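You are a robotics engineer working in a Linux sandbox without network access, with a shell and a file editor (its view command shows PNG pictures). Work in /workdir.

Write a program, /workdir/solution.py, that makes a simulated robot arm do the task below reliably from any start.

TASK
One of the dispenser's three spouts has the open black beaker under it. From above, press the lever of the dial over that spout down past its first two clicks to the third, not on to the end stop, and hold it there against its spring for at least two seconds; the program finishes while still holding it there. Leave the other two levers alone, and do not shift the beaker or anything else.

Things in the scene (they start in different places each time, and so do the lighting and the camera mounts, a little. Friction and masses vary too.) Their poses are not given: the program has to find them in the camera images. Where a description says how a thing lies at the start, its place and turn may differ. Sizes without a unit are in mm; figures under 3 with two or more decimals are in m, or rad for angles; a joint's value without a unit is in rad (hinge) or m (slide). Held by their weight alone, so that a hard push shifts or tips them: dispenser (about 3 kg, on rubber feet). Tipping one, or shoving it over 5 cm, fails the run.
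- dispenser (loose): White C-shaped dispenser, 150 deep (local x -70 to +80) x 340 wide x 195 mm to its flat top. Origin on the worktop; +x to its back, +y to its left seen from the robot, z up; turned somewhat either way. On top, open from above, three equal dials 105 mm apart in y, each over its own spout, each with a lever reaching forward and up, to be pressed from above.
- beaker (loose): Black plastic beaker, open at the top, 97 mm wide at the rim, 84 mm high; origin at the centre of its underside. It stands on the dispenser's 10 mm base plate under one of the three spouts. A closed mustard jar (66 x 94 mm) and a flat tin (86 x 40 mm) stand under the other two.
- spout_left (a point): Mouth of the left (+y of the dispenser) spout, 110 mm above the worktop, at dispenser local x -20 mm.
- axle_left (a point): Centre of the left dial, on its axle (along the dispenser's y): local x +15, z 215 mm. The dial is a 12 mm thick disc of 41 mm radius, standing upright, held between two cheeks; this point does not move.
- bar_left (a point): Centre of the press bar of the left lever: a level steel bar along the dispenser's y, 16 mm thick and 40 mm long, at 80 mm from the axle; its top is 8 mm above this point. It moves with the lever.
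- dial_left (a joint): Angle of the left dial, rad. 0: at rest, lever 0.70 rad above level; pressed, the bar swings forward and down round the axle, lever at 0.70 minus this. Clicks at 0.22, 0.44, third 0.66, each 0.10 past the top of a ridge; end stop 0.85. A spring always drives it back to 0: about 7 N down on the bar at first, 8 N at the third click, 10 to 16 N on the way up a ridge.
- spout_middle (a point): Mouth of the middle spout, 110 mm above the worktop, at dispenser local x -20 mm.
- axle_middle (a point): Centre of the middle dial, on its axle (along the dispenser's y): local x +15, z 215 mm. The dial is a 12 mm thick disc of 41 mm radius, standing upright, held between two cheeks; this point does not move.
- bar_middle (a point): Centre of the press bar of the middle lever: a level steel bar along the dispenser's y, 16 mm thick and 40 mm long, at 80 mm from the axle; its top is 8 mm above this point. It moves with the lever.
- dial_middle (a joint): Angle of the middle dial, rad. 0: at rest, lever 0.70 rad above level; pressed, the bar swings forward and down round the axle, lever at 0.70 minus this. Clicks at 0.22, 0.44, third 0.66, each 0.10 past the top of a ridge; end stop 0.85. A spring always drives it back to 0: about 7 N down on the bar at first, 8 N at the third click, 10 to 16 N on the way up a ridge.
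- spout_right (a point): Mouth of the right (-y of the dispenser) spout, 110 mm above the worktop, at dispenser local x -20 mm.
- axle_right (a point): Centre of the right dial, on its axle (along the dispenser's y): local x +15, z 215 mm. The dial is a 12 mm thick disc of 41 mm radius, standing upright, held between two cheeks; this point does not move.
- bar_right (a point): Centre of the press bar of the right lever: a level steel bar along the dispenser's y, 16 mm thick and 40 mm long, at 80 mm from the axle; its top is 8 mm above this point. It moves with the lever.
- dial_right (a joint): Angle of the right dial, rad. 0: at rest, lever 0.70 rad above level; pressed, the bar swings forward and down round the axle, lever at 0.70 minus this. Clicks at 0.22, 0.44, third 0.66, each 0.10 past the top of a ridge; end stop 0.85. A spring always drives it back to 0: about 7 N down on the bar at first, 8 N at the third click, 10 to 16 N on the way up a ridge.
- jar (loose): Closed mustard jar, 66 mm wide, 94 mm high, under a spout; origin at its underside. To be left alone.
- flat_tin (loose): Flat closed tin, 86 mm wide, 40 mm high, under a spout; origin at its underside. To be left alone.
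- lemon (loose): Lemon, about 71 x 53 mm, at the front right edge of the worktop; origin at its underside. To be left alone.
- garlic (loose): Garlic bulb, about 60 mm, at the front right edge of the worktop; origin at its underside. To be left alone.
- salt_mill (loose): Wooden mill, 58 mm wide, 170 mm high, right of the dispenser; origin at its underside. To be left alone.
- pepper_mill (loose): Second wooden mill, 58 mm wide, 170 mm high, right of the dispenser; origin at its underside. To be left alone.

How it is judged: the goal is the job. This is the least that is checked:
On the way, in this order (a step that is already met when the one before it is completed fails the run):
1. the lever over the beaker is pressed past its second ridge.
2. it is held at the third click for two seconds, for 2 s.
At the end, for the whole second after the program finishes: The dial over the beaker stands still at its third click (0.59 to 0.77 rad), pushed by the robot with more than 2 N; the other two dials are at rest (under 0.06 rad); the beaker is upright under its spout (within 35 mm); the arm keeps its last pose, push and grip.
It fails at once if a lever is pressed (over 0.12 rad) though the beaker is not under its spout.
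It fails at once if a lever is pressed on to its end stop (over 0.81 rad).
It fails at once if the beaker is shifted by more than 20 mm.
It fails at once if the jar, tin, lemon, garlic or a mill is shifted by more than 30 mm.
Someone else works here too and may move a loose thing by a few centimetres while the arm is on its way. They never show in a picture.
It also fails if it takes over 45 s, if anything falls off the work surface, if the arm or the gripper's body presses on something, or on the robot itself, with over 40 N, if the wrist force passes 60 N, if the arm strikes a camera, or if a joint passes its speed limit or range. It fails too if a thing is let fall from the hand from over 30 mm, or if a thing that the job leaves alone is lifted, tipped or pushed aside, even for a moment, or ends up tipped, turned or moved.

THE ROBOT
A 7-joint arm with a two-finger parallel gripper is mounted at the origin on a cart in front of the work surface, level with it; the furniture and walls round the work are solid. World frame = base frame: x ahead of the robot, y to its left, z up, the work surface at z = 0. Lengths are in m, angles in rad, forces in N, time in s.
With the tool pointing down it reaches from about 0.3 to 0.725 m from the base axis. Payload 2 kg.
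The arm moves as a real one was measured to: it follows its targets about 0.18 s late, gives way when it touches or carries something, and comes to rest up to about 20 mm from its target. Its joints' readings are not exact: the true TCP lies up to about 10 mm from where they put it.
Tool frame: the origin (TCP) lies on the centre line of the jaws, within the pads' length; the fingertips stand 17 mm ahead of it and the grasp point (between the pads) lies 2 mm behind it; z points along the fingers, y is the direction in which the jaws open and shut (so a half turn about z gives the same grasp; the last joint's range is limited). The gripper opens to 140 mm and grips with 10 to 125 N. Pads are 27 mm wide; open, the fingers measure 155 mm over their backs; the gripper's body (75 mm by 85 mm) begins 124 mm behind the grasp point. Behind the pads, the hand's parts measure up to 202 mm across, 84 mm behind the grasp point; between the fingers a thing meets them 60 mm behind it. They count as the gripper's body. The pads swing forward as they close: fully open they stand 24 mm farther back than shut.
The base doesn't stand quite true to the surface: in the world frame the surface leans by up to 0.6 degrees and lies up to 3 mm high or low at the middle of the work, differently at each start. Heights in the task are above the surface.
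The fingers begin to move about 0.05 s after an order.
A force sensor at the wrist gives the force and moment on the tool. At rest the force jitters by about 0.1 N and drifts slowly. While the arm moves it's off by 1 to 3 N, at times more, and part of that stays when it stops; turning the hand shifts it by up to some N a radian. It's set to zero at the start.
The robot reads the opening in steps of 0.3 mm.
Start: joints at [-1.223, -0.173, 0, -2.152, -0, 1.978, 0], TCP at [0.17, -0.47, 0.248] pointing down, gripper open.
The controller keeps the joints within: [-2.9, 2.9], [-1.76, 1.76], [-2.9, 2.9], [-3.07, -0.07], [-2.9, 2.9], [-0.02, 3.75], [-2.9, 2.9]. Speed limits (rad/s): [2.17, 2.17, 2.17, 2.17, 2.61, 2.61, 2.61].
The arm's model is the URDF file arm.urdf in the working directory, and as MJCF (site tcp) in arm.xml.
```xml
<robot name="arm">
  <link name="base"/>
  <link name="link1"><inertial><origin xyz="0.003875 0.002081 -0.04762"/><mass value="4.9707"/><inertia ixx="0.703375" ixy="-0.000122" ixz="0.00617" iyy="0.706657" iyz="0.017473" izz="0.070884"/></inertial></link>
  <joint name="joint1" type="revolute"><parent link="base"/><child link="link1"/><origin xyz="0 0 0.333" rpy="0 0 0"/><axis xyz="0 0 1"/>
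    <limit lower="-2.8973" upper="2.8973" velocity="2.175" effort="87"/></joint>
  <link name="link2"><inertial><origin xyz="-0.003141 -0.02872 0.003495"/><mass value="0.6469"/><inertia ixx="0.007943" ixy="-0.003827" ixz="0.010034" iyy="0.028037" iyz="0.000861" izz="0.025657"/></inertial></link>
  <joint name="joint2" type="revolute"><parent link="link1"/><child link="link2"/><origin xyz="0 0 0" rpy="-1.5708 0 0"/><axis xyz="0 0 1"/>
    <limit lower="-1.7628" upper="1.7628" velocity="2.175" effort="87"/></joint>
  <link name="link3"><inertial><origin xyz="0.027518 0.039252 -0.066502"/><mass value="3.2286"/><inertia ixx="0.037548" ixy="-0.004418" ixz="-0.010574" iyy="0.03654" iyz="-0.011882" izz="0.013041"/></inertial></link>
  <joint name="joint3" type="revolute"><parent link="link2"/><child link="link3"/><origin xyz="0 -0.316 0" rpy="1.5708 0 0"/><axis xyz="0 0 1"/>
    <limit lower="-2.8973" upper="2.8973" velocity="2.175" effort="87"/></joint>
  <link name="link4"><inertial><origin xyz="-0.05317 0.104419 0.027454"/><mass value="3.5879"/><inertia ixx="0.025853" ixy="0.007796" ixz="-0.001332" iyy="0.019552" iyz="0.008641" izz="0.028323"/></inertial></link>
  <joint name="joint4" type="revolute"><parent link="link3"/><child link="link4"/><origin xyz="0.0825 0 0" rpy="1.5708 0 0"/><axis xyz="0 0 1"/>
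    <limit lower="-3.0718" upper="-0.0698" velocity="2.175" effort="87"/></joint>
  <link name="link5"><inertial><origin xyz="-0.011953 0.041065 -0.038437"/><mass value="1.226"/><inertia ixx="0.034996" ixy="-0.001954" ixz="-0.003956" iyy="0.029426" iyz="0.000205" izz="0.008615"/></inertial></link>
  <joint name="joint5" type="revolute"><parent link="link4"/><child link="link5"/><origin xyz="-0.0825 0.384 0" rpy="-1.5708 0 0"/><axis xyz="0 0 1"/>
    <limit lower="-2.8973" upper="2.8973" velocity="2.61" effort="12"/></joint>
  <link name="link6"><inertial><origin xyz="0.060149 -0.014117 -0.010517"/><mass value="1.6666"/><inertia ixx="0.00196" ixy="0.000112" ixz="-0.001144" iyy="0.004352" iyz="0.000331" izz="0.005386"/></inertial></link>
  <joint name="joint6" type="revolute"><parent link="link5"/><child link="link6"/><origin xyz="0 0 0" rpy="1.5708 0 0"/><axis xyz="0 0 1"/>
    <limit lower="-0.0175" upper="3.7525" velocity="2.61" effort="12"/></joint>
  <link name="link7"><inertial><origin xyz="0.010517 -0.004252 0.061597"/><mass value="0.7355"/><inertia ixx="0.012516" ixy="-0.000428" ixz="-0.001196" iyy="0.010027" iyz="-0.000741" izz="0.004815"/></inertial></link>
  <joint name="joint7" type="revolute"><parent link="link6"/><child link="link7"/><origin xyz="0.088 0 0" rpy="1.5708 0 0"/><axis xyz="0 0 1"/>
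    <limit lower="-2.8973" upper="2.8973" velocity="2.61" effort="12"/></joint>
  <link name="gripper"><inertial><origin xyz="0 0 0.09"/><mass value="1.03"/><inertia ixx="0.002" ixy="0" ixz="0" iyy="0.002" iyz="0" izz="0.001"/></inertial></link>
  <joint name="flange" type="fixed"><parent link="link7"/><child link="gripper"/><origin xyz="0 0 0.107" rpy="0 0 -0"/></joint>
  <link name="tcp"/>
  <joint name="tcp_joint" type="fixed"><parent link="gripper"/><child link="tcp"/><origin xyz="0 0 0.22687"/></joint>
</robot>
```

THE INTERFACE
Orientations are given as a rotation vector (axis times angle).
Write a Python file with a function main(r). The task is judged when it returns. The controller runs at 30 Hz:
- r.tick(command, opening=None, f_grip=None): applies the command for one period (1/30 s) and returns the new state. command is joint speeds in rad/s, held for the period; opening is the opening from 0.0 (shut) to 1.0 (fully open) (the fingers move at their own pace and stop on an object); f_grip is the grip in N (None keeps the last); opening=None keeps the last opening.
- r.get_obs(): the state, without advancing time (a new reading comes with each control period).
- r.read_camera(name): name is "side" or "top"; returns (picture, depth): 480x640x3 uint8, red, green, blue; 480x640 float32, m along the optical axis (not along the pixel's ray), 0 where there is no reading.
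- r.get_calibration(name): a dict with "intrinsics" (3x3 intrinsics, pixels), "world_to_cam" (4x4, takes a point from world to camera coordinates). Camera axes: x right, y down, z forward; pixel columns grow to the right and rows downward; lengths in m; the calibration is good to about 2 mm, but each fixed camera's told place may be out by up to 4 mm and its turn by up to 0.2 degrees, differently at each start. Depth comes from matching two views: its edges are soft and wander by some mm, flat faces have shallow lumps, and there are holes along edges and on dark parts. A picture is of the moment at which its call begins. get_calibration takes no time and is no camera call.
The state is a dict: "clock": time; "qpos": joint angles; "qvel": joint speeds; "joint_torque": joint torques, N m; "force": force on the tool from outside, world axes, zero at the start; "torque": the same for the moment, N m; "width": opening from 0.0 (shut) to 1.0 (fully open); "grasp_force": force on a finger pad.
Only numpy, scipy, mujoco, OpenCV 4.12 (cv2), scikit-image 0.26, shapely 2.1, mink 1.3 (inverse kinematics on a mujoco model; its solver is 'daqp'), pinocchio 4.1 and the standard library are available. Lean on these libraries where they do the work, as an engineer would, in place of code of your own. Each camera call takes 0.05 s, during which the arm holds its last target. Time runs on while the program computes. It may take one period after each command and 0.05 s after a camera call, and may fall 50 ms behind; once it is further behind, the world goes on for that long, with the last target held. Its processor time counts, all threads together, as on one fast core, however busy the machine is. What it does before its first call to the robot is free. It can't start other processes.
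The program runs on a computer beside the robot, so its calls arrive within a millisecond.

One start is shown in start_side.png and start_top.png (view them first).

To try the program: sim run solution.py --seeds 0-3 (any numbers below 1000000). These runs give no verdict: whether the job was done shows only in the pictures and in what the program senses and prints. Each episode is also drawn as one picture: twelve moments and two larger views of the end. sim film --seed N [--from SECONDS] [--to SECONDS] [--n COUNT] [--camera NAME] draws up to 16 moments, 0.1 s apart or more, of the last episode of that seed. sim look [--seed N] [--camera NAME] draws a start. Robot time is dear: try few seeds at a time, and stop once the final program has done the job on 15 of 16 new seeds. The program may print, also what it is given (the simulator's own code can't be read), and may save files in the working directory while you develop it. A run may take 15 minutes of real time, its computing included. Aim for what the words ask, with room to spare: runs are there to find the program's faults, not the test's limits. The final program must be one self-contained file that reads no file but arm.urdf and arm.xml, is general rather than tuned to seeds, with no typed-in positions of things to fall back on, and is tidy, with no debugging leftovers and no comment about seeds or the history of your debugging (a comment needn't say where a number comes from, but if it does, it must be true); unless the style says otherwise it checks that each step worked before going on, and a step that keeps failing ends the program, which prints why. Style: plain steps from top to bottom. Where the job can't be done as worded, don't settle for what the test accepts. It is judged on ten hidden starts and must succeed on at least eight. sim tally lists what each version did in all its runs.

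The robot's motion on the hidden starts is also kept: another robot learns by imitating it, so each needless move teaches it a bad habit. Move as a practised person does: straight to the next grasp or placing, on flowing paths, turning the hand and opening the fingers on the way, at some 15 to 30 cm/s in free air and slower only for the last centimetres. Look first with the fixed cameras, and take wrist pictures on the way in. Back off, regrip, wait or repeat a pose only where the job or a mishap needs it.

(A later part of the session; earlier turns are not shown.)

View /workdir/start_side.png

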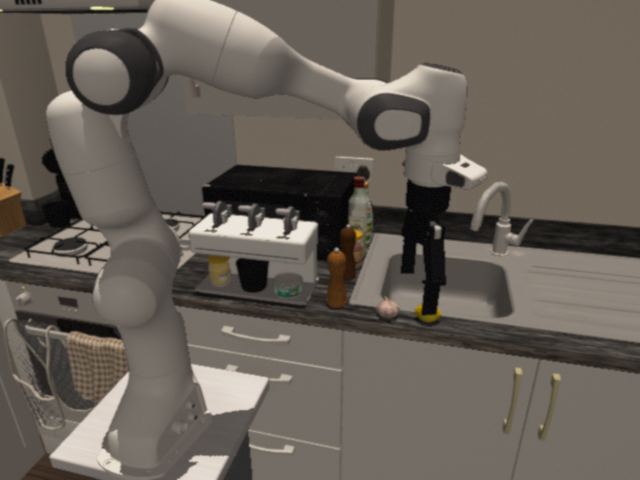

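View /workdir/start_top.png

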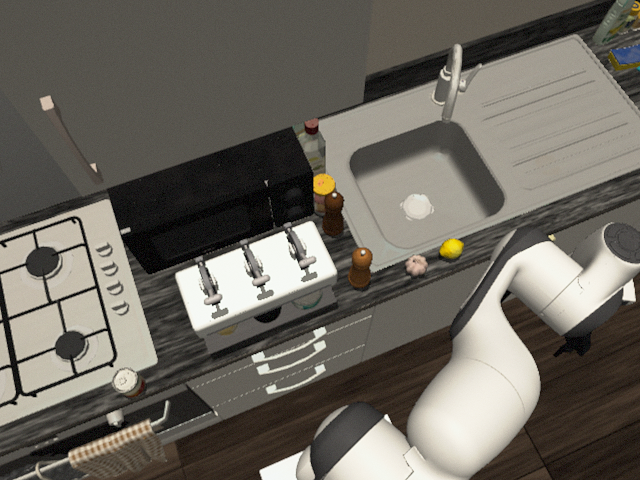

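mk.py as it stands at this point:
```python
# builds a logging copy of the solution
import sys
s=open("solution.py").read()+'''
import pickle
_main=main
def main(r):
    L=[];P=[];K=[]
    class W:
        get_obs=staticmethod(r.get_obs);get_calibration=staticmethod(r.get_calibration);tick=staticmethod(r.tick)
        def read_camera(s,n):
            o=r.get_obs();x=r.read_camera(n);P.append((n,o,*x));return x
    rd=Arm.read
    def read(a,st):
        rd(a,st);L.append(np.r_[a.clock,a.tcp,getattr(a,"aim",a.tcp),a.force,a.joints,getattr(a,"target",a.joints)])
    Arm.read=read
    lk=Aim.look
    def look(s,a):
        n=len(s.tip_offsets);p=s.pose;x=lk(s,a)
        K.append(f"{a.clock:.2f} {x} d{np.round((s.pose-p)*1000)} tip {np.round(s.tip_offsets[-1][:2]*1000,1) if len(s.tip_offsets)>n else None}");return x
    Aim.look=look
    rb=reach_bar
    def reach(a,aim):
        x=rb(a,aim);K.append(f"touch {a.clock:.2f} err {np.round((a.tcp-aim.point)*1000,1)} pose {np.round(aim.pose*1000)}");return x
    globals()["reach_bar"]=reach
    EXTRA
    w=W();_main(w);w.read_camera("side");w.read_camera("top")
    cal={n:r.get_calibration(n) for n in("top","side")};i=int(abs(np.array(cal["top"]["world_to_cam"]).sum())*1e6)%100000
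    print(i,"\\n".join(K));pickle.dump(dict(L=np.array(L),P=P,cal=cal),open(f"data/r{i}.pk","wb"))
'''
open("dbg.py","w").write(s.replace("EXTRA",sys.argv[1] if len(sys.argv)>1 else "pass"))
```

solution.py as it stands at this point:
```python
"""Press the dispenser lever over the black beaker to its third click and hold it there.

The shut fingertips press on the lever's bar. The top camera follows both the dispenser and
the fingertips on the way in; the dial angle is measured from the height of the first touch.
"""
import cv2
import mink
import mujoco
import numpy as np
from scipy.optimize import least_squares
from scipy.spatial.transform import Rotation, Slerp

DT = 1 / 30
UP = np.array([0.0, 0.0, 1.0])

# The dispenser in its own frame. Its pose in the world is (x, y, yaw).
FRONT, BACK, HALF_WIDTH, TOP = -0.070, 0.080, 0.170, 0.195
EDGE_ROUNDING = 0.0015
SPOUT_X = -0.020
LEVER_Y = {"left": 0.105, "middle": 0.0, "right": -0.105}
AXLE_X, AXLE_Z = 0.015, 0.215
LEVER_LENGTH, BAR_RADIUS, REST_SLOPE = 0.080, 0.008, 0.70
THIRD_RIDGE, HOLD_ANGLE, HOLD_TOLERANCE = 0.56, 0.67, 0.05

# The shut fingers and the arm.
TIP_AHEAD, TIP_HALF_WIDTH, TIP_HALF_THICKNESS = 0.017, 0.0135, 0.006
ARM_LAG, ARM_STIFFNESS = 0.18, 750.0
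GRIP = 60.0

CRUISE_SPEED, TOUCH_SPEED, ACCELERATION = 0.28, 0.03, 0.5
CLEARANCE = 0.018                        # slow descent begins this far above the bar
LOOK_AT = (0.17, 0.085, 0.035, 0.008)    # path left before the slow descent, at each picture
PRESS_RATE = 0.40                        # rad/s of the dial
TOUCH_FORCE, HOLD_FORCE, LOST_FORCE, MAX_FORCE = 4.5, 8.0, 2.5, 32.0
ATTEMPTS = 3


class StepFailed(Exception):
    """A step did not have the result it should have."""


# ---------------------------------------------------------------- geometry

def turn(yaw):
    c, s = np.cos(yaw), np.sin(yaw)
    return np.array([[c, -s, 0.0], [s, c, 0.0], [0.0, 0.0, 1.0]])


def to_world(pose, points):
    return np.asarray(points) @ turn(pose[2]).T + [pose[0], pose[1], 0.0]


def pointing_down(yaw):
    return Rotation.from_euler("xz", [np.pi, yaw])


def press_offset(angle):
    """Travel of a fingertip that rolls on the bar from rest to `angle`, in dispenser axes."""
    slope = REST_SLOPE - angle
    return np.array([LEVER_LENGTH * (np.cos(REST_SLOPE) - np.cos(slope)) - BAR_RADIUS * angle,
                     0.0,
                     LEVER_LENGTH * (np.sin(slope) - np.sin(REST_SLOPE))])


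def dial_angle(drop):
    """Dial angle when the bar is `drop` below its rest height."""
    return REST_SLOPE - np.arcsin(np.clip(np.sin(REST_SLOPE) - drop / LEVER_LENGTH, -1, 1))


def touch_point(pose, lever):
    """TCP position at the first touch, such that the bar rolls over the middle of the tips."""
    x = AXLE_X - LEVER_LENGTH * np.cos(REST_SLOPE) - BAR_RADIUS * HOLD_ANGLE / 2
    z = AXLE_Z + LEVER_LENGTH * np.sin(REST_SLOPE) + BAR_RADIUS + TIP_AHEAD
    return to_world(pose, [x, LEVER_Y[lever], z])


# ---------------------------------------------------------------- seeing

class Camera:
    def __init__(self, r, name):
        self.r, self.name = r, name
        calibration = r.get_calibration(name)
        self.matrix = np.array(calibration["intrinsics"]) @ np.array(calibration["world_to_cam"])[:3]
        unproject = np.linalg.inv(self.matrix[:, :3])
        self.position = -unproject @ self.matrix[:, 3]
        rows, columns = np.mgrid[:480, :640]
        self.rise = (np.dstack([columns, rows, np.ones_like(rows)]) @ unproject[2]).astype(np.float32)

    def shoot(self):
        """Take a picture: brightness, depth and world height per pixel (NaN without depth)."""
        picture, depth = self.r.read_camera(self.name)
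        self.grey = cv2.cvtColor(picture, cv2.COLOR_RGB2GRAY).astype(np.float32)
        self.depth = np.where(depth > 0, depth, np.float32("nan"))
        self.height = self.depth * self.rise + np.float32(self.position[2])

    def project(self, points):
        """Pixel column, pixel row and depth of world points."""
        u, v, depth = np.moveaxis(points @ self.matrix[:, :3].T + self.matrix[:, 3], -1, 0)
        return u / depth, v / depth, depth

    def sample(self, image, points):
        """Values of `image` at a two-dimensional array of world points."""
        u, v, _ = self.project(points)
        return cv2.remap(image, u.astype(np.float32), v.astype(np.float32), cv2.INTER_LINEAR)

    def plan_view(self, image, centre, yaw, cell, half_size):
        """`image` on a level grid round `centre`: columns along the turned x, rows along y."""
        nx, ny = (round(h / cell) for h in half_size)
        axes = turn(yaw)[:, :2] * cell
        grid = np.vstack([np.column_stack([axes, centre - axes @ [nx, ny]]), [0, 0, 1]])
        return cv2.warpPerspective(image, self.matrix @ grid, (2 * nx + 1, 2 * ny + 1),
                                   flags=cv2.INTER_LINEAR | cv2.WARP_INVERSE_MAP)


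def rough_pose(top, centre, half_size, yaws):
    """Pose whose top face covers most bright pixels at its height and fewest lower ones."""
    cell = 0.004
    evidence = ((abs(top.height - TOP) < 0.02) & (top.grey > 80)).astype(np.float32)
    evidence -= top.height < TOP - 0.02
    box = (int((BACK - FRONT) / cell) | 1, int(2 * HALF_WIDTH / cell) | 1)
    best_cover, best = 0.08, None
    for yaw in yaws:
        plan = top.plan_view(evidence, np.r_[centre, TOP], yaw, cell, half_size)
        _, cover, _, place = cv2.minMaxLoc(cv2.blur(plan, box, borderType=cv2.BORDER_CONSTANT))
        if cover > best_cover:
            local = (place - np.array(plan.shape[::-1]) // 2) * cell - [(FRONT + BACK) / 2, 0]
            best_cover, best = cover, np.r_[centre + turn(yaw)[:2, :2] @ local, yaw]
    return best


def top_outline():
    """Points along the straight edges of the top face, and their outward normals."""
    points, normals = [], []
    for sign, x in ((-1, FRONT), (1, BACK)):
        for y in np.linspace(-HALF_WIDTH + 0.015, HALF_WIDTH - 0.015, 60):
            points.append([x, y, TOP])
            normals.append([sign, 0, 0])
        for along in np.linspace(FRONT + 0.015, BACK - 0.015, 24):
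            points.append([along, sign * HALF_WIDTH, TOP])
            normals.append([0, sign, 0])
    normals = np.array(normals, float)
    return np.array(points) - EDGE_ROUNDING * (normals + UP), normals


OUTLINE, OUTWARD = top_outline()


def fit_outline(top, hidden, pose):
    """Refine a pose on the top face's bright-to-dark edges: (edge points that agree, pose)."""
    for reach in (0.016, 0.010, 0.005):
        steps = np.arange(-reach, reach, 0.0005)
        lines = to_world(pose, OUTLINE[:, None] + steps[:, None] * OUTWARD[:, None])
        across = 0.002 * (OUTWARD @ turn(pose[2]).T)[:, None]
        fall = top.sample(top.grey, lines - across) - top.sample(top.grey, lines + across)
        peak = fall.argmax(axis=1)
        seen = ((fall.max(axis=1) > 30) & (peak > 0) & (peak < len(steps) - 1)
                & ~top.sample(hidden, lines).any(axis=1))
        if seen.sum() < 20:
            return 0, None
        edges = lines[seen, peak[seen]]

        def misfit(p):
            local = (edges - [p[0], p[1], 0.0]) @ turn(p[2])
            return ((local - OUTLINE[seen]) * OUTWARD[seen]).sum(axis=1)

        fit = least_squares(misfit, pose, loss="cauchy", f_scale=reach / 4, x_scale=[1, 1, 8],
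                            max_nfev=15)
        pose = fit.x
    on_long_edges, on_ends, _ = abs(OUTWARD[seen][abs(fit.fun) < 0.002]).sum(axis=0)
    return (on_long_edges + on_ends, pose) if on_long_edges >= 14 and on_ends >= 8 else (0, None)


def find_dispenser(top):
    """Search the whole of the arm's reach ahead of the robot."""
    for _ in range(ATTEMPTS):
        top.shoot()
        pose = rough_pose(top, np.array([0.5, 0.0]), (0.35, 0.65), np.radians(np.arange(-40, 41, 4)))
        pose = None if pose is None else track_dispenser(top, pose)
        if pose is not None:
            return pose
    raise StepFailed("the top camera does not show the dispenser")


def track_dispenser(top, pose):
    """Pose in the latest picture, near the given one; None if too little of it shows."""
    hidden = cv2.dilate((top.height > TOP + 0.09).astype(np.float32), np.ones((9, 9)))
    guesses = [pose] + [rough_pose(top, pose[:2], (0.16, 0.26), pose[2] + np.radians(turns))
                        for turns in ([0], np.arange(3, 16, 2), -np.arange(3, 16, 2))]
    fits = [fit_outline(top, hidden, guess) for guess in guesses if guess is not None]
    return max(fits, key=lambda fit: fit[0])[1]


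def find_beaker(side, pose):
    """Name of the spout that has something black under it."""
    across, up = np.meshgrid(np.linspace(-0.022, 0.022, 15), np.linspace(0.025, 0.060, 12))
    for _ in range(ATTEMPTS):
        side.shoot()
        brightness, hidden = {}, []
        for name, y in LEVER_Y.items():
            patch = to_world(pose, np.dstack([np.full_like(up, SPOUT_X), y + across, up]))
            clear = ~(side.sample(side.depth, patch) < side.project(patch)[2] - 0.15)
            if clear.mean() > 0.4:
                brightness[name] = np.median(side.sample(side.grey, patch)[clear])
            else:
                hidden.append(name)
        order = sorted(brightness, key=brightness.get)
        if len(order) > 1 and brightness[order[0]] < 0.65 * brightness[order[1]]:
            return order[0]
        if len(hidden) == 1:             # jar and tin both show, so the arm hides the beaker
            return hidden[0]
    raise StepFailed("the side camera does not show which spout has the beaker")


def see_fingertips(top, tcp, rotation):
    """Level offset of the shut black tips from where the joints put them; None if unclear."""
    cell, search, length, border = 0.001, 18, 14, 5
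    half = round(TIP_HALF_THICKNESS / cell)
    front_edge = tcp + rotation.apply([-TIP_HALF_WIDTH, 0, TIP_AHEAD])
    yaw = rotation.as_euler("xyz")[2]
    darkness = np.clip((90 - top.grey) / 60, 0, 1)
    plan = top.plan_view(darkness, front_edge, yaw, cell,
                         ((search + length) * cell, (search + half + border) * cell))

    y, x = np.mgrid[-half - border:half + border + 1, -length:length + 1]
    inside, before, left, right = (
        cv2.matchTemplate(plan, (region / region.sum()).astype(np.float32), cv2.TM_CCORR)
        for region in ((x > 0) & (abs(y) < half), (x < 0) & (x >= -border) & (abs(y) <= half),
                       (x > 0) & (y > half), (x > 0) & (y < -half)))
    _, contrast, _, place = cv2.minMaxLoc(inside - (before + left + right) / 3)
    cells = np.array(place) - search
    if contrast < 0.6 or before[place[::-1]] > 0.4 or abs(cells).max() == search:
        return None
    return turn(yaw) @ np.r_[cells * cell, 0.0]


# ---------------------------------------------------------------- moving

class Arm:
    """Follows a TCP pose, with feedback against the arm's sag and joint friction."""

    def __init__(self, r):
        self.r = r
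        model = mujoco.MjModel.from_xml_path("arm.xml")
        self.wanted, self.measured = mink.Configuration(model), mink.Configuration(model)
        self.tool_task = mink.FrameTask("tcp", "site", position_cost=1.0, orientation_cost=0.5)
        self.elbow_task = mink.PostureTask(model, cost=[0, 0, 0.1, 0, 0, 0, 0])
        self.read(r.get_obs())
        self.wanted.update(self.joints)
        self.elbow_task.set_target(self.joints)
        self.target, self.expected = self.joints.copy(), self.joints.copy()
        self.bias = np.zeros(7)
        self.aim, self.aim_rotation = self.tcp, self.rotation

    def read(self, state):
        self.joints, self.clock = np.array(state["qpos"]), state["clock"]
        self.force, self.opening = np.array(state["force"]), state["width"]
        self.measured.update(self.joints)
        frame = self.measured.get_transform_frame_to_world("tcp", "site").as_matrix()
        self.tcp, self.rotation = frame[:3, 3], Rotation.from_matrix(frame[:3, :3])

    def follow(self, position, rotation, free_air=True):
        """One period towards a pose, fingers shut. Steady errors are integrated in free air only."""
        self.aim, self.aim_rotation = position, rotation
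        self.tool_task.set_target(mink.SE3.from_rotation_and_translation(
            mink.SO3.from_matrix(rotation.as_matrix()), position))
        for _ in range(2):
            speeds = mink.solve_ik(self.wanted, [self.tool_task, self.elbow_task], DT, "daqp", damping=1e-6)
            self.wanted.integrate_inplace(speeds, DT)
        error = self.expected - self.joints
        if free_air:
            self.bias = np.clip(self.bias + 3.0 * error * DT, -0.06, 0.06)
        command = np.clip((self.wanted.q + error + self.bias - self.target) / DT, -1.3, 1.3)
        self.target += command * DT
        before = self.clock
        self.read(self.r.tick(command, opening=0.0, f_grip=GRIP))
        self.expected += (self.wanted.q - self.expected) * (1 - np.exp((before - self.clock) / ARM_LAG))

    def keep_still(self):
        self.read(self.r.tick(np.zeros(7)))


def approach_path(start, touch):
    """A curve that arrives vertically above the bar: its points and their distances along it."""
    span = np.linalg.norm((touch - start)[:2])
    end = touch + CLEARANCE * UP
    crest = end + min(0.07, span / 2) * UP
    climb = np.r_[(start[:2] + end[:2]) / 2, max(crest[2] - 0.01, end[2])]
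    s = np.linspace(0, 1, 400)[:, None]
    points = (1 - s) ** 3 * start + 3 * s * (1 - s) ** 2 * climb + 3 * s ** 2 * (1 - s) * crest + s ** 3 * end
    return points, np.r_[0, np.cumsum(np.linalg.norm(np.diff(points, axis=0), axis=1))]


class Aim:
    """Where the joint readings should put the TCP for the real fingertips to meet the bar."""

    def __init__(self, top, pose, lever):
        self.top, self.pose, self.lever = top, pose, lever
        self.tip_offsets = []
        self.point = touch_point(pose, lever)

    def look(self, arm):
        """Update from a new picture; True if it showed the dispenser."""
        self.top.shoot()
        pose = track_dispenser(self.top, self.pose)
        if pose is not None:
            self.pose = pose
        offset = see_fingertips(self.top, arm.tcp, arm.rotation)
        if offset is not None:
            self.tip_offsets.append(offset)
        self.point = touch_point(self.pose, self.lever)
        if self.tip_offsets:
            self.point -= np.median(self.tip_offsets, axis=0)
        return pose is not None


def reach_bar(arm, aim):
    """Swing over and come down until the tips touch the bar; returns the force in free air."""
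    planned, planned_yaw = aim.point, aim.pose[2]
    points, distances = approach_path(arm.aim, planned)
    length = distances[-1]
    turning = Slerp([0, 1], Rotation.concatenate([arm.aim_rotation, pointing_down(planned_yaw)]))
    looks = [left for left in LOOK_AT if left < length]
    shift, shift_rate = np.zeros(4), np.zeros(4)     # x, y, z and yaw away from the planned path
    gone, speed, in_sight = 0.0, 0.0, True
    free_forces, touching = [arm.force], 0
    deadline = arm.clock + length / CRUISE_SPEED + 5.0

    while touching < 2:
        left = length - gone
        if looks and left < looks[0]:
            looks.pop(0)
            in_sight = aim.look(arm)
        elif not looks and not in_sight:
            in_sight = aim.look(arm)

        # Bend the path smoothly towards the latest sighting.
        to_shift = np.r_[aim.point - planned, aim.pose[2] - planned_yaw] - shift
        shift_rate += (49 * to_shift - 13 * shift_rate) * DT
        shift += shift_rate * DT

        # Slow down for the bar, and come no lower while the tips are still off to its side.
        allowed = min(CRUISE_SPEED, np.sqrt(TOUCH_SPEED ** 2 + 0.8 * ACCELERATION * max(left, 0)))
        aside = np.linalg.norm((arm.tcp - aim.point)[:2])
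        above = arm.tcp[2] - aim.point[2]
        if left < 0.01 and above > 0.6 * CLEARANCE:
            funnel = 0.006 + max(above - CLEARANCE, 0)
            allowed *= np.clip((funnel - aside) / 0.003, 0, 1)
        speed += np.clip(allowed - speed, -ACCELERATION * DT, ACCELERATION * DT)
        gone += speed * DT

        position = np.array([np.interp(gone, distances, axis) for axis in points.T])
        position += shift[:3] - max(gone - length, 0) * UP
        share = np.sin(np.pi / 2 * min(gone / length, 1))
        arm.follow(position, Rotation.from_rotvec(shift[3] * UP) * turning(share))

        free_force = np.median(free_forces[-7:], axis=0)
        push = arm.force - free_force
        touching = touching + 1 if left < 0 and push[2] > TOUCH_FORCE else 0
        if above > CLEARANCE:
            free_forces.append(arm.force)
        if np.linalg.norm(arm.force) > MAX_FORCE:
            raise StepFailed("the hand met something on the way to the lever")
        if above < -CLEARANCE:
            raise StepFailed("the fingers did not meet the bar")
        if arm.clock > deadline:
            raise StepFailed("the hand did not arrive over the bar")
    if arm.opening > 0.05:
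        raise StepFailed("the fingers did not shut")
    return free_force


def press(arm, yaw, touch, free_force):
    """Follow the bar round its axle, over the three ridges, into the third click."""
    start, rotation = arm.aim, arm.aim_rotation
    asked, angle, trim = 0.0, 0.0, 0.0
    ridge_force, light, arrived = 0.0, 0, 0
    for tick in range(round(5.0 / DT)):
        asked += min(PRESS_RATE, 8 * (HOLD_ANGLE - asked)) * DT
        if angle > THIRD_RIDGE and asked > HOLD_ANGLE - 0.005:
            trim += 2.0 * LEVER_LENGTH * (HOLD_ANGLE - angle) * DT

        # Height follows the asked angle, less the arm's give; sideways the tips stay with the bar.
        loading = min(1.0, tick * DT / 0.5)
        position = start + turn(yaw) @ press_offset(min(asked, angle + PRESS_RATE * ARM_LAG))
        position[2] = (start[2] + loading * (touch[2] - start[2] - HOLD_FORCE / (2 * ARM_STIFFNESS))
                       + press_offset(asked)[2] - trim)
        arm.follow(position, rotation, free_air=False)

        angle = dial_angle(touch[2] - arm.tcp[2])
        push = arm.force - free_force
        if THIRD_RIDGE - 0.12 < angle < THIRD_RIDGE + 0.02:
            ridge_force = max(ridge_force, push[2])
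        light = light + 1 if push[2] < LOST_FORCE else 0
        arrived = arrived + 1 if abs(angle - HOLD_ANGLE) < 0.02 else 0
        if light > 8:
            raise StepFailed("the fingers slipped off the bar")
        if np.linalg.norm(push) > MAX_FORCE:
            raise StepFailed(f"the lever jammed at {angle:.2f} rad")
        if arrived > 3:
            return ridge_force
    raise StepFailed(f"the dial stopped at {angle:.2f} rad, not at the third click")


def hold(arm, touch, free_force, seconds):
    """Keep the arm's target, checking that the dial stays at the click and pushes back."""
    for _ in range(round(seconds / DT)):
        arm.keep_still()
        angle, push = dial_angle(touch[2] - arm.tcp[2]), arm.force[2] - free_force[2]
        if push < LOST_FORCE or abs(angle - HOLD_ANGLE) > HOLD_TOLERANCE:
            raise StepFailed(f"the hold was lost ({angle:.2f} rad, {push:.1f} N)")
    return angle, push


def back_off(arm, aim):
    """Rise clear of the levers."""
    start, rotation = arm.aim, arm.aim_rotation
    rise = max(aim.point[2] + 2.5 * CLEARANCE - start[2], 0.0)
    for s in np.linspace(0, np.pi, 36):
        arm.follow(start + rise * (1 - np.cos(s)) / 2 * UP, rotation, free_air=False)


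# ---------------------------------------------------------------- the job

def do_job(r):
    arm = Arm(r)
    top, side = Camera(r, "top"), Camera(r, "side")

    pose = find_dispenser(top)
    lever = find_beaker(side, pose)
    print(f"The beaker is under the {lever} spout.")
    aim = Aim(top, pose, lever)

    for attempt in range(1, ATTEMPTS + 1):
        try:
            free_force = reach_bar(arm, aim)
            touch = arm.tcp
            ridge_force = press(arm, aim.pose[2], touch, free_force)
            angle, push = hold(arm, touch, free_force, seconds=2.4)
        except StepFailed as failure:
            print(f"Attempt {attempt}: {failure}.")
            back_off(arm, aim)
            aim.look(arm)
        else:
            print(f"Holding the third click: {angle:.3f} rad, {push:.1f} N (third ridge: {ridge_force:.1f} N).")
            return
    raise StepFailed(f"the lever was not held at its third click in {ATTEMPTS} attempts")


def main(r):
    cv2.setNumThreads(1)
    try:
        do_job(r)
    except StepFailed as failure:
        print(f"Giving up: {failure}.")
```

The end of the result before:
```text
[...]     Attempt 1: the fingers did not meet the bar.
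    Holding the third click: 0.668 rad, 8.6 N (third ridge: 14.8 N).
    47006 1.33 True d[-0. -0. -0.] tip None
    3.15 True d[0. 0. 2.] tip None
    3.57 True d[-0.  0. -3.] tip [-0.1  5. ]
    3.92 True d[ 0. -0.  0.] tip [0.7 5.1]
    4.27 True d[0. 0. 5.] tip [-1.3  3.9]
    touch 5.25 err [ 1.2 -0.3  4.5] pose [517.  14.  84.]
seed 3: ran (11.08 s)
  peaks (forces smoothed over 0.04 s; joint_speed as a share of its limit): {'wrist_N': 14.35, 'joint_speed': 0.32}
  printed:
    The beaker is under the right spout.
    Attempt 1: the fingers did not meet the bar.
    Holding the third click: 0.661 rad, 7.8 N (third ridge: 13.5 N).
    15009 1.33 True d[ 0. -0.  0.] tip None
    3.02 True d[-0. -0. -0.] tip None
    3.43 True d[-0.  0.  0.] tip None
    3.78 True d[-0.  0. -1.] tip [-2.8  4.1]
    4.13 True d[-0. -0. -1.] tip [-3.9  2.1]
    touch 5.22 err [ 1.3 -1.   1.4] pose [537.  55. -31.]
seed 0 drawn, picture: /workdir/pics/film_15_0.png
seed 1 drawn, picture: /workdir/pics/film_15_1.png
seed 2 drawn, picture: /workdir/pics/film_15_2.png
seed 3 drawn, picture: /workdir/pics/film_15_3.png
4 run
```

```bash
cd /workdir; cat > v4.py <<'E'
import numpy as np,pickle,cv2,sys
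import solution as S
class R:
    def get_calibration(s,n):return s.cal[n]
    def read_camera(s,n):return s.im
r=R();rows=[]
for f in sys.argv[1:]:
    d=pickle.load(open(f"data/r{f}.pk","rb"));r.cal=d["cal"];top=S.Camera(r,"top");T=[x for x in d["P"] if x[0]=="top"]
    r.im=T[0][2:];p=S.find_dispenser(top);row=[]
    for k in(0,4,5):
        r.im=T[k][2:];top.shoot()
        for im in([top.grey] if k<5 else [top.grey,np.nan_to_num((top.height-.12)*1700)]):
            x=top.plan_view(im.astype(np.float32),np.r_[p[:2],S.TOP],p[2],.0005,(.12,.19));x=cv2.cvtColor(np.clip(x,0,255).astype(np.uint8),cv2.COLOR_GRAY2BGR)
            for q in S.OUTLINE[::3]:cv2.circle(x,(int(q[0]/.0005+240),int(q[1]/.0005+380)),1,(0,0,255),-1)
            row.append(x)
    rows.append(np.hstack(row))
cv2.imwrite("a.png",np.vstack(rows))
E
python v4.py 14470 15009
```

View /workdir/a.png

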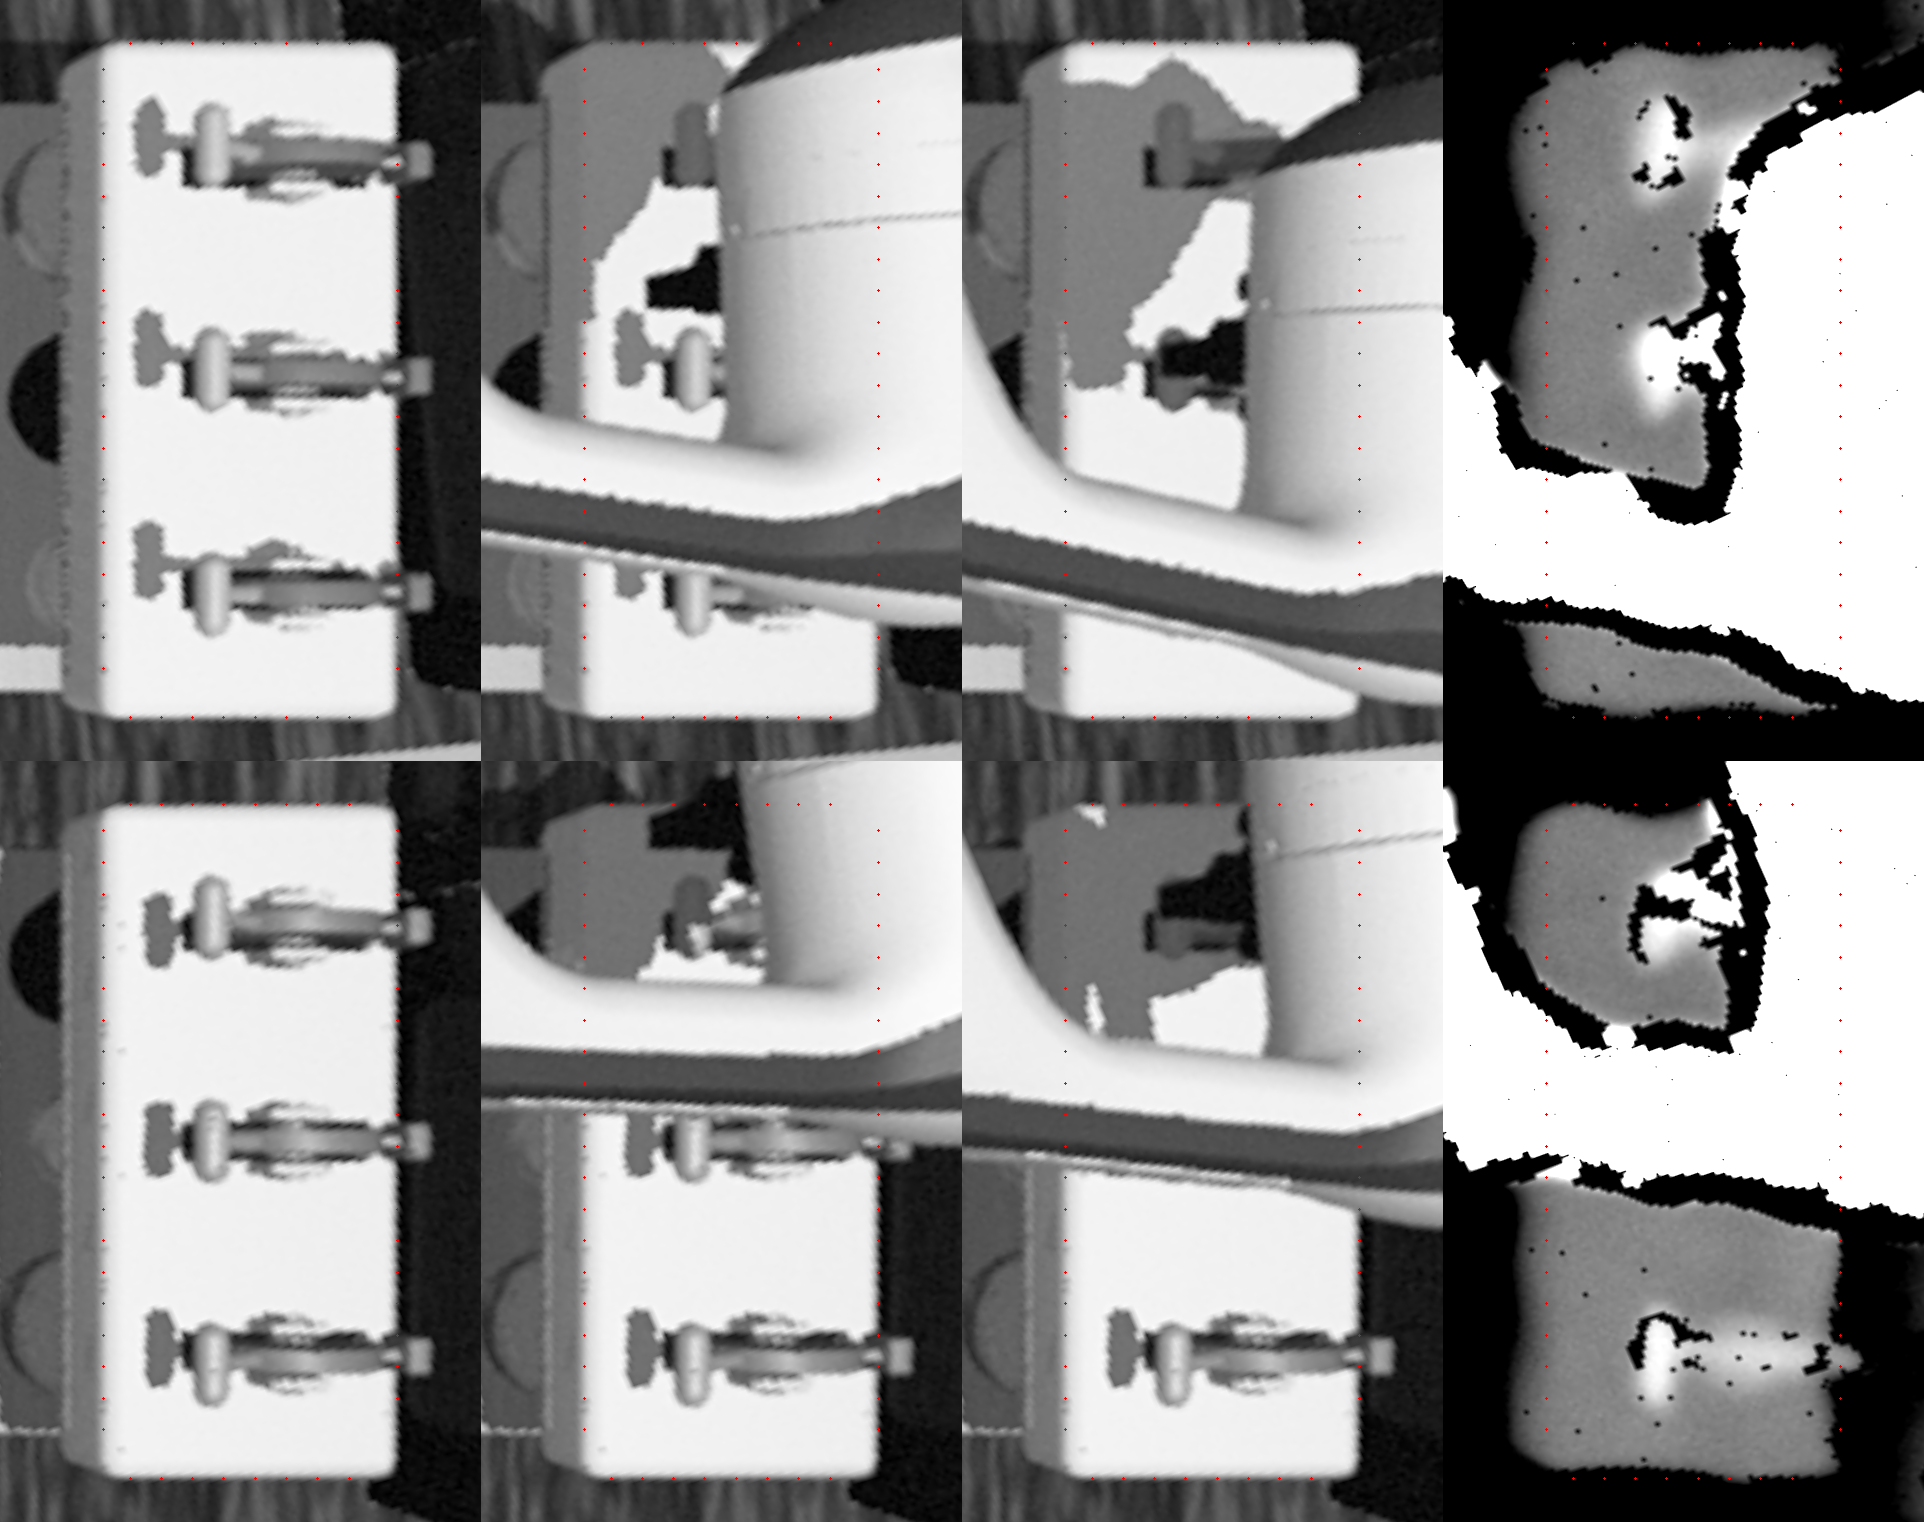

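```bash
cd /workdir; python - <<'E'
s=open("solution.py").read()
def rep(a,b):
    global s
    assert s.count(a)==1,a
    s=s.replace(a,b)
rep('''        seen = ((fall.max(axis=1) > 30) & (peak > 0) & (peak < len(steps) - 1)
                & ~top.sample(hidden, lines).any(axis=1))
''','''        edges = lines[np.arange(len(lines)), peak]
        # In the arm's shadow the front edge vanishes: lines lower on the front must not stand in.
        on_top = top.sample(top.height, edges[:, None] - across)[:, 0] > TOP - 0.025
        sharp = np.where(OUTWARD[:, 0] < 0, on_top & (fall.max(axis=1) > 45), fall.max(axis=1) > 30)
        seen = sharp & (peak > 0) & (peak < len(steps) - 1) & ~top.sample(hidden, lines).any(axis=1)
''')
rep('''        edges = lines[seen, peak[seen]]
''','')
rep("local = (edges - [","local = (edges[seen] - [")
rep("on_long_edges >= 14 and on_ends >= 8","on_long_edges >= 7 and on_ends >= 12")
rep('''        if above < -CLEARANCE:''','''        if left < 0 and above < -CLEARANCE:''')
rep('''        """Update from a new picture; True if it showed the dispenser."""''','''        """Update from a new picture, keeping the last sighting of whatever it does not show."""''')
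rep('''        if offset is not None:
''','''        # Right over the bar the tips can merge with the lever's dark slot.
        over_slot = np.linalg.norm((arm.tcp - self.point)[:2]) < 0.02
        if offset is not None and not (over_slot and self.tip_offsets):
''')
rep('''        return pose is not None
''','')
rep('''            in_sight = aim.look(arm)
        elif not looks and not in_sight:
            in_sight = aim.look(arm)
''','''            aim.look(arm)
''')
rep("gone, speed, in_sight = 0.0, 0.0, True","gone, speed = 0.0, 0.0")
rep("(0.17, 0.085, 0.035, 0.008)","(0.15, 0.07, 0.03, 0.005)  ")
open("solution.py","w").write(s)
m=open("mk.py").read().replace("x=lk(s,a)","lk(s,a);x=s.pose is not p");open("mk.py","w").write(m)
E
cat > t2.py <<'E'
import numpy as np,pickle,cv2,sys,glob
import solution as S
np.set_printoptions(precision=1,suppress=True,linewidth=200)
class R:
    def get_calibration(s,n):return s.cal[n]
    def read_camera(s,n):return s.im
r=R();rng=np.random.default_rng(0)
for f in sorted(glob.glob("data/r*.pk")):
    d=pickle.load(open(f,"rb"));r.cal=d["cal"];top=S.Camera(r,"top");T=[x for x in d["P"] if x[0]=="top"]
    r.im=T[0][2:];p=S.find_dispenser(top);o=[]
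    for t in T[1:-1]:
        r.im=t[2:];top.shoot();q=S.track_dispenser(top,p);mv=""
        if q is not None and np.linalg.norm((q-p)[:2])>.005:p=q;mv="MOVED "
        E=[S.track_dispenser(top,p+rng.uniform(-1,1,3)*[.04,.04,.15]) for _ in range(15)]
        o.append(f"{mv}{sum(e is None for e in E)}/{max([np.linalg.norm((e-p)[:2]) for e in E if e is not None]+[0])*1000:.1f}")
    print(f,o)
E
python t2.py
cat > tr.py <<'E'
import numpy as np,pickle,sys
np.set_printoptions(precision=1,suppress=True,linewidth=200)
L=pickle.load(open(f"data/r{sys.argv[1]}.pk","rb"))["L"]
for i in range(1,len(L)-55,2):
    print(f"{L[i,0]:.2f}",L[i,1:4]*1000,L[i,4:7]*1000,L[i,7:10],round(np.linalg.norm(L[i,1:4]-L[i-1,1:4])/(L[i,0]-L[i-1,0])*1000))
E
python mk.py; sim run dbg.py --seeds 0; sim run dbg.py --seeds 4-7; python tr.py 14470
```

```text
data/r14470.pk ['0/0.1', '0/0.8', '0/0.7', '0/0.8', '0/0.2', '0/0.4', '0/0.6', '0/0.4']
data/r15009.pk ['0/0.1', '0/0.5', '0/0.4', '0/0.5', '0/0.5']
data/r17609.pk ['0/0.1', '0/0.6', '0/1.0', '0/0.7', '0/0.7']
data/r47006.pk ['0/0.1', '0/0.2', '0/0.4', '0/0.2', '0/0.1']
seed 0: ran (10.03 s)
  peaks (forces smoothed over 0.04 s; joint_speed as a share of its limit): {'wrist_N': 13.88, 'joint_speed': 0.33}
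  printed:
    The beaker is under the middle spout.
    Holding the third click: 0.666 rad, 8.8 N (third ridge: 13.1 N).
    14470 2.20 True d[0. 1. 1.] tip None
    2.65 True d[-0. -0. -1.] tip [-0.3  4. ]
    2.97 True d[ 0. -0.  1.] tip [-0.4  4. ]
    3.32 True d[-0. -0.  1.] tip None
    touch 4.20 err [2.5 1.5 8.3] pose [541.  77. 107.]
seed 0 drawn, picture: /workdir/pics/film_16_0.png
1 run
seed 4: ran (10.63 s)
  peaks (forces smoothed over 0.04 s; joint_speed as a share of its limit): {'wrist_N': 14.18, 'joint_speed': 0.35}
  printed:
    The beaker is under the left spout.
    Holding the third click: 0.658 rad, 9.3 N (third ridge: 14.1 N).
    32797 2.67 True d[-0. -1.  0.] tip [-11.5   4. ]
    3.08 True d[ 1.  1. -4.] tip [-9.6  4.1]
    3.43 True d[-0.  0.  3.] tip [-9.7  4. ]
    3.75 True d[-0. -0.  1.] tip None
    touch 4.77 err [1.5 0.  6.9] pose [565.  96. -91.]
seed 5: ran (10.1 s)
  peaks (forces smoothed over 0.04 s; joint_speed as a share of its limit): {'wrist_N': 14.85, 'joint_speed': 0.32}
  printed:
    The beaker is under the middle spout.
    Holding the third click: 0.659 rad, 9.2 N (third ridge: 14.8 N).
    42048 2.27 True d[ 0. -0.  1.] tip [-8.6  5.7]
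    2.68 True d[-0.  0. -1.] tip [-5.  5.]
    3.00 True d[ 0.  0. -1.] tip [-6.2  4.8]
    3.35 True d[-0.  0.  1.] tip None
    touch 4.27 err [ 0.8 -0.4  5.4] pose [558.  77.  37.]
seed 6: ran (9.73 s)
  peaks (forces smoothed over 0.04 s; joint_speed as a share of its limit): {'wrist_N': 16.03, 'joint_speed': 0.31}
  printed:
    The beaker is under the middle spout.
    Holding the third click: 0.667 rad, 8.5 N (third ridge: 14.2 N).
    22506 1.97 True d[ 0.  1. -0.] tip None
    2.42 True d[-0. -0. -0.] tip None
    2.73 True d[-0. -0. -1.] tip None
    3.08 True d[ 0. -0. -2.] tip None
    touch 3.93 err [1.5 1.1 6.8] pose [538.  -9. -79.]
seed 7: ran (9.83 s)
  peaks (forces smoothed over 0.04 s; joint_speed as a share of its limit): {'wrist_N': 13.93, 'joint_speed': 0.31}
  printed:
    The beaker is under the right spout.
    Holding the third click: 0.666 rad, 8.8 N (third ridge: 11.7 N).
    49077 2.03 True d[-0.  0. -1.] tip None
    2.45 True d[-0. -0. -2.] tip None
    2.77 True d[ 0. -0.  6.] tip [-2.4  6.3]
    3.12 True d[-1.  0. -5.] tip None
    touch 4.00 err [2.3 0.6 6.9] pose [559. 102. -97.]
seed 4 drawn, picture: /workdir/pics/film_20_4.png
seed 5 drawn, picture: /workdir/pics/film_20_5.png
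seed 6 drawn, picture: /workdir/pics/film_20_6.png
seed 7 drawn, picture: /workdir/pics/film_20_7.png
4 run
0.13 [ 169.9 -468.6  246.7] [ 170.2 -468.2  246.9] [-0.1 -0.1  0.1] 0
0.20 [ 169.9 -468.6  246.7] [ 171.5 -465.9  247.9] [-0.2 -0.  -0.4] 0
0.27 [ 169.9 -468.6  246.6] [ 173.9 -461.9  249.7] [-0.2 -0.3 -0.4] 1
0.33 [ 170.6 -468.4  246.6] [ 177.3 -456.1  252.2] [-1.1 -0.4  0.1] 15
0.40 [ 172.9 -467.4  246.7] [ 181.9 -448.6  255.6] [-1.8 -0.9  0.3] 47
0.47 [ 177.3 -464.4  247.4] [ 187.5 -439.2  259.6] [-1.  -1.3 -1. ] 93
0.53 [ 183.1 -457.6  249.3] [ 194.2 -427.9  264.3] [-1.  -0.4 -3.4] 153
0.60 [ 189.8 -447.2  253.4] [ 202.  -414.9  269.6] [-1.9 -1.3 -1.1] 209
0.67 [ 196.9 -434.3  259.6] [ 210.8 -400.1  275.5] [-0.7  0.1  0.1] 249
0.73 [ 204.3 -419.9  267.4] [ 219.9 -384.8  281.3] [-2.4 -1.7 -0.4] 275
0.80 [ 211.9 -404.6  275.8] [ 229.1 -369.5  286.9] [-1.9  0.3 -1.2] 287
0.87 [ 219.8 -388.9  283.4] [ 238.2 -354.2  292.3] [-1.8 -0.9 -0.5] 287
0.93 [ 227.9 -373.   289.5] [ 247.4 -338.8  297.5] [-1.8 -0.3 -1.4] 281
1.00 [ 236.4 -357.5  293.7] [ 256.7 -323.4  302.5] [-1.4  0.9 -0.8] 271
1.07 [ 245.2 -342.5  296.7] [ 265.9 -307.9  307.3] [-2.3  2.6  0. ] 262
1.13 [ 254.5 -328.1  299.2] [ 275.2 -292.4  311.9] [-1.1  1.2 -0.8] 259
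1.20 [ 264.2 -314.   302.3] [ 284.5 -276.8  316.3] [-0.4  1.2 -1.2] 262
1.27 [ 273.9 -299.6  306.2] [ 293.8 -261.2  320.5] [-2.8 -0.3 -0.5] 270
1.33 [ 283.4 -284.3  311. ] [ 303.2 -245.5  324.5] [-4.1 -0.3 -1.1] 282
1.40 [ 292.5 -268.2  316.4] [ 312.5 -229.8  328.3] [-2.1  1.9 -1.1] 291
1.47 [ 301.2 -251.6  321.9] [ 321.9 -214.1  331.8] [-2.1 -0.6 -0.5] 292
1.53 [ 309.6 -235.   326.9] [ 331.3 -198.3  335.2] [-3.9  0.9 -0.5] 287
1.60 [ 318.  -218.8  330.6] [ 340.8 -182.5  338.3] [-2.7  1.3  1.2] 276
1.67 [ 326.4 -203.2  332.7] [ 350.2 -166.7  341.1] [-2.2 -1.4  0.5] 266
1.73 [ 335.  -188.1  334. ] [ 359.7 -150.8  343.7] [-1.2  0.4 -0.5] 261
1.80 [ 343.4 -172.9  335.9] [ 369.2 -134.9  346.1] [-4.5 -0.1 -1.2] 262
1.87 [ 352.1 -157.7  338.9] [ 378.7 -119.   348.1] [-2.6 -1.4 -0.6] 268
1.93 [ 361.4 -142.3  342.9] [ 388.3 -103.   349.8] [-1.8 -1.1  0.6] 280
2.00 [ 371.6 -126.5  346.9] [397.8 -87.1 351.2] [-3.5 -1.5  0.4] 291
2.07 [ 382.3 -110.3  350. ] [407.4 -71.1 352.3] [-3.2 -2.3 -0.3] 294
2.13 [392.9 -94.1 351.5] [416.6 -55.7 352.9] [-4.2 -0.9  1.5] 291
2.20 [402.7 -78.1 351.4] [425.3 -41.  353. ] [-5.3 -1.7  0.5] 279
2.32 [417.7 -52.4 349.4] [433.6 -27.1 352.8] [-3.4  2.   2.2] 235
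2.38 [424.5 -41.6 348.2] [441.5 -13.9 352.1] [-3.9 -1.4 -1.6] 180
2.45 [430.4 -32.9 348.2] [448.8  -1.5 351.1] [-3.5 -0.6 -1.1] 153
2.52 [436.1 -24.1 349.4] [455.7  10.1 349.6] [-4.5 -3.  -0.8] 162
2.58 [441.9 -13.3 351.2] [462.1  20.8 347.7] [-4.2 -2.7  0.5] 194
2.65 [447.9  -0.1 352.4] [467.9  30.7 345.4] [-3.5 -2.4  0.7] 227
2.77 [459.6  24.7 350. ] [473.3  39.1 342.7] [-1.9  2.  -1.2] 226
2.83 [465.2  34.9 346.2] [478.   46.3 339.6] [-3.3  1.5  0.3] 170
2.90 [470.1  40.1 341.5] [482.2  52.7 336.1] [-3.1 -0.8  0.2] 117
2.97 [474.9  41.4 337.1] [485.8  58.1 332.1] [-3.1 -1.   0.2] 97
3.08 [483.1  43.8 331.6] [488.7  62.4 327.7] [-2.3 -1.1  0.1] 82
3.15 [486.2  47.6 329.8] [490.9  65.6 323.2] [-2.9 -3.3 -0.7] 82
3.22 [488.2  54.4 328.3] [492.3  67.6 318.6] [-3.8 -3.8  0.8] 119
3.28 [489.5  63.  326.7] [493.1  68.5 314.6] [-3.2 -1.7 -0. ] 134
3.40 [492.3  73.3 322.3] [493.3  68.8 311.2] [-4.6 -0.4  0.9] 90
3.47 [494.   73.7 318.5] [493.3  68.7 308.8] [-4.  -0.6  0.2] 63
3.53 [495.2  71.6 314.3] [493.3  68.5 306.8] [-2.8 -0.7 -1.4] 77
3.60 [495.7  68.  310.2] [493.2  68.4 304.8] [-4.  -1.8 -1.8] 83
3.67 [495.6  64.9 306.9] [493.2  68.3 302.9] [-4.  -2.8 -0.8] 60
3.73 [495.6  64.1 304.7] [493.1  68.3 301.8] [-3.6 -2.2 -0.7] 29
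3.80 [495.8  65.  303.4] [493.1  68.2 300.9] [-3.5 -2.4 -0.1] 24
3.87 [496.   66.7 302.7] [493.1  68.2 299.5] [-3.5 -1.8 -0.3] 30
3.93 [496.1  68.6 302. ] [493.1  68.2 297.6] [-4.3 -1.  -0.5] 28
4.00 [495.9  69.6 301. ] [493.1  68.2 295.6] [-4.4 -0.8  0.1] 22
4.07 [495.7  69.7 299.7] [493.1  68.2 293.6] [-5.5 -1.5  7.2] 17
4.13 [495.7  69.7 300. ] [493.1  68.2 291.6] [-3.6 -2.4  1.9] 2
4.20 [495.6  69.7 299.8] [493.1  68.2 289.6] [-4.2 -1.5  5.9] 2
4.27 [495.4  69.6 299.5] [491.5  68.  288.3] [-4.6 -1.7  8. ] 7
4.33 [494.7  69.5 298.8] [490.   67.8 287.2] [-5.4 -1.1  8. ] 20
4.40 [493.5  69.4 297.4] [488.5  67.7 286.2] [-5.9 -0.7 10.1] 27
4.47 [492.9  69.3 296.7] [487.1  67.5 285.1] [-4.9 -0.4 10.4] 8
4.53 [492.7  69.3 296.6] [486.3  67.4 283.9] [-4.4 -0.4 10.7] 4
4.60 [492.4  69.2 296.4] [486.2  67.4 282.8] [-4.1 -0.3 11.7] 5
4.67 [492.1  69.2 296.1] [486.   67.4 281.6] [-4.4 -0.8 12.2] 5
4.73 [491.9  69.2 295.9] [485.8  67.4 280.3] [-4.2 -0.4 13.8] 4
4.80 [491.5  69.1 295.5] [485.6  67.3 278.4] [-4.4 -0.4 11.1] 13
4.87 [490.   68.9 293.4] [484.7  67.3 276.5] [-5.2 -0.5 11.4] 49
4.93 [487.1  68.5 289.4] [482.5  67.  274.6] [-5.3  1.7  9.5] 80
5.00 [484.   68.3 284.2] [479.5  66.7 272.6] [-6.2 -0.3  9. ] 92
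5.07 [482.   68.1 280.5] [476.8  66.4 270.6] [-6.9 -0.4 11.6] 43
5.13 [481.3  68.1 279.6] [475.9  66.3 268.6] [-6.8  0.1  8.5] 15
5.20 [480.8  68.  278.9] [475.6  66.3 266.6] [-6.  -0.2  9.3] 12
5.27 [480.4  68.  278.3] [475.3  66.2 264.5] [-5.1 -0.2 10.5] 10
5.33 [479.9  67.9 277.7] [475.1  66.2 262.5] [-4.7  0.6  8.3] 15
5.40 [479.   67.9 275.7] [474.5  66.2 260.4] [-5.7  1.3  8.6] 38
5.47 [477.6  67.7 272.6] [473.5  66.  258.3] [-5.3  0.6  8.2] 55
5.53 [476.3  67.6 268.9] [472.3  65.9 256.2] [-4.7  0.5  8.4] 60
5.60 [475.2  67.6 265.5] [471.2  65.8 254.1] [-6.3  0.9 11.1] 48
5.67 [474.8  67.6 264.3] [470.6  65.7 252. ] [-5.6  0.7 11.2] 11
5.73 [474.7  67.5 264. ] [470.5  65.7 249.9] [-5.2  0.5 11.2] 4
5.80 [474.6  67.5 263.5] [470.4  65.7 247.9] [-5.8  0.8 12.6] 9
5.87 [474.2  67.5 262.6] [470.3  65.7 246.7] [-5.3  0.5 11.4] 19
5.93 [473.6  67.5 260.3] [469.9  65.7 246.1] [-4.9  1.  11.1] 41
6.00 [472.8  67.4 257. ] [469.4  65.6 245.2] [-4.2  1.8  9.5] 54
6.07 [472.2  67.4 253.8] [469.1  65.6 244.3] [-4.3  2.   8. ] 47
6.13 [471.9  67.4 251.6] [469.1  65.6 243.8] [-4.9  1.2  7.7] 27
6.20 [471.8  67.4 251. ] [469.1  65.6 243.7] [-4.2  1.3  8.2] 3
6.27 [471.8  67.4 251. ] [469.1  65.6 243.7] [-4.4  1.   8.3] 0
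6.33 [471.8  67.4 251. ] [469.1  65.6 243.7] [-4.3  1.2  8.3] 0
6.40 [471.8  67.4 251. ] [469.1  65.6 243.7] [-4.3  1.2  8.3] 0
6.47 [471.8  67.4 251. ] [469.1  65.6 243.7] [-4.3  1.2  8.4] 0
6.53 [471.8  67.4 251. ] [469.1  65.6 243.7] [-4.3  1.2  8.4] 0
6.60 [471.8  67.4 251. ] [469.1  65.6 243.7] [-4.3  1.2  8.4] 0
6.67 [471.8  67.4 251. ] [469.1  65.6 243.7] [-4.3  1.1  8.3] 0
6.73 [471.8  67.4 251. ] [469.1  65.6 243.7] [-4.2  1.2  8.4] 0
6.80 [471.8  67.4 251. ] [469.1  65.6 243.7] [-4.3  1.3  8.5] 0
```

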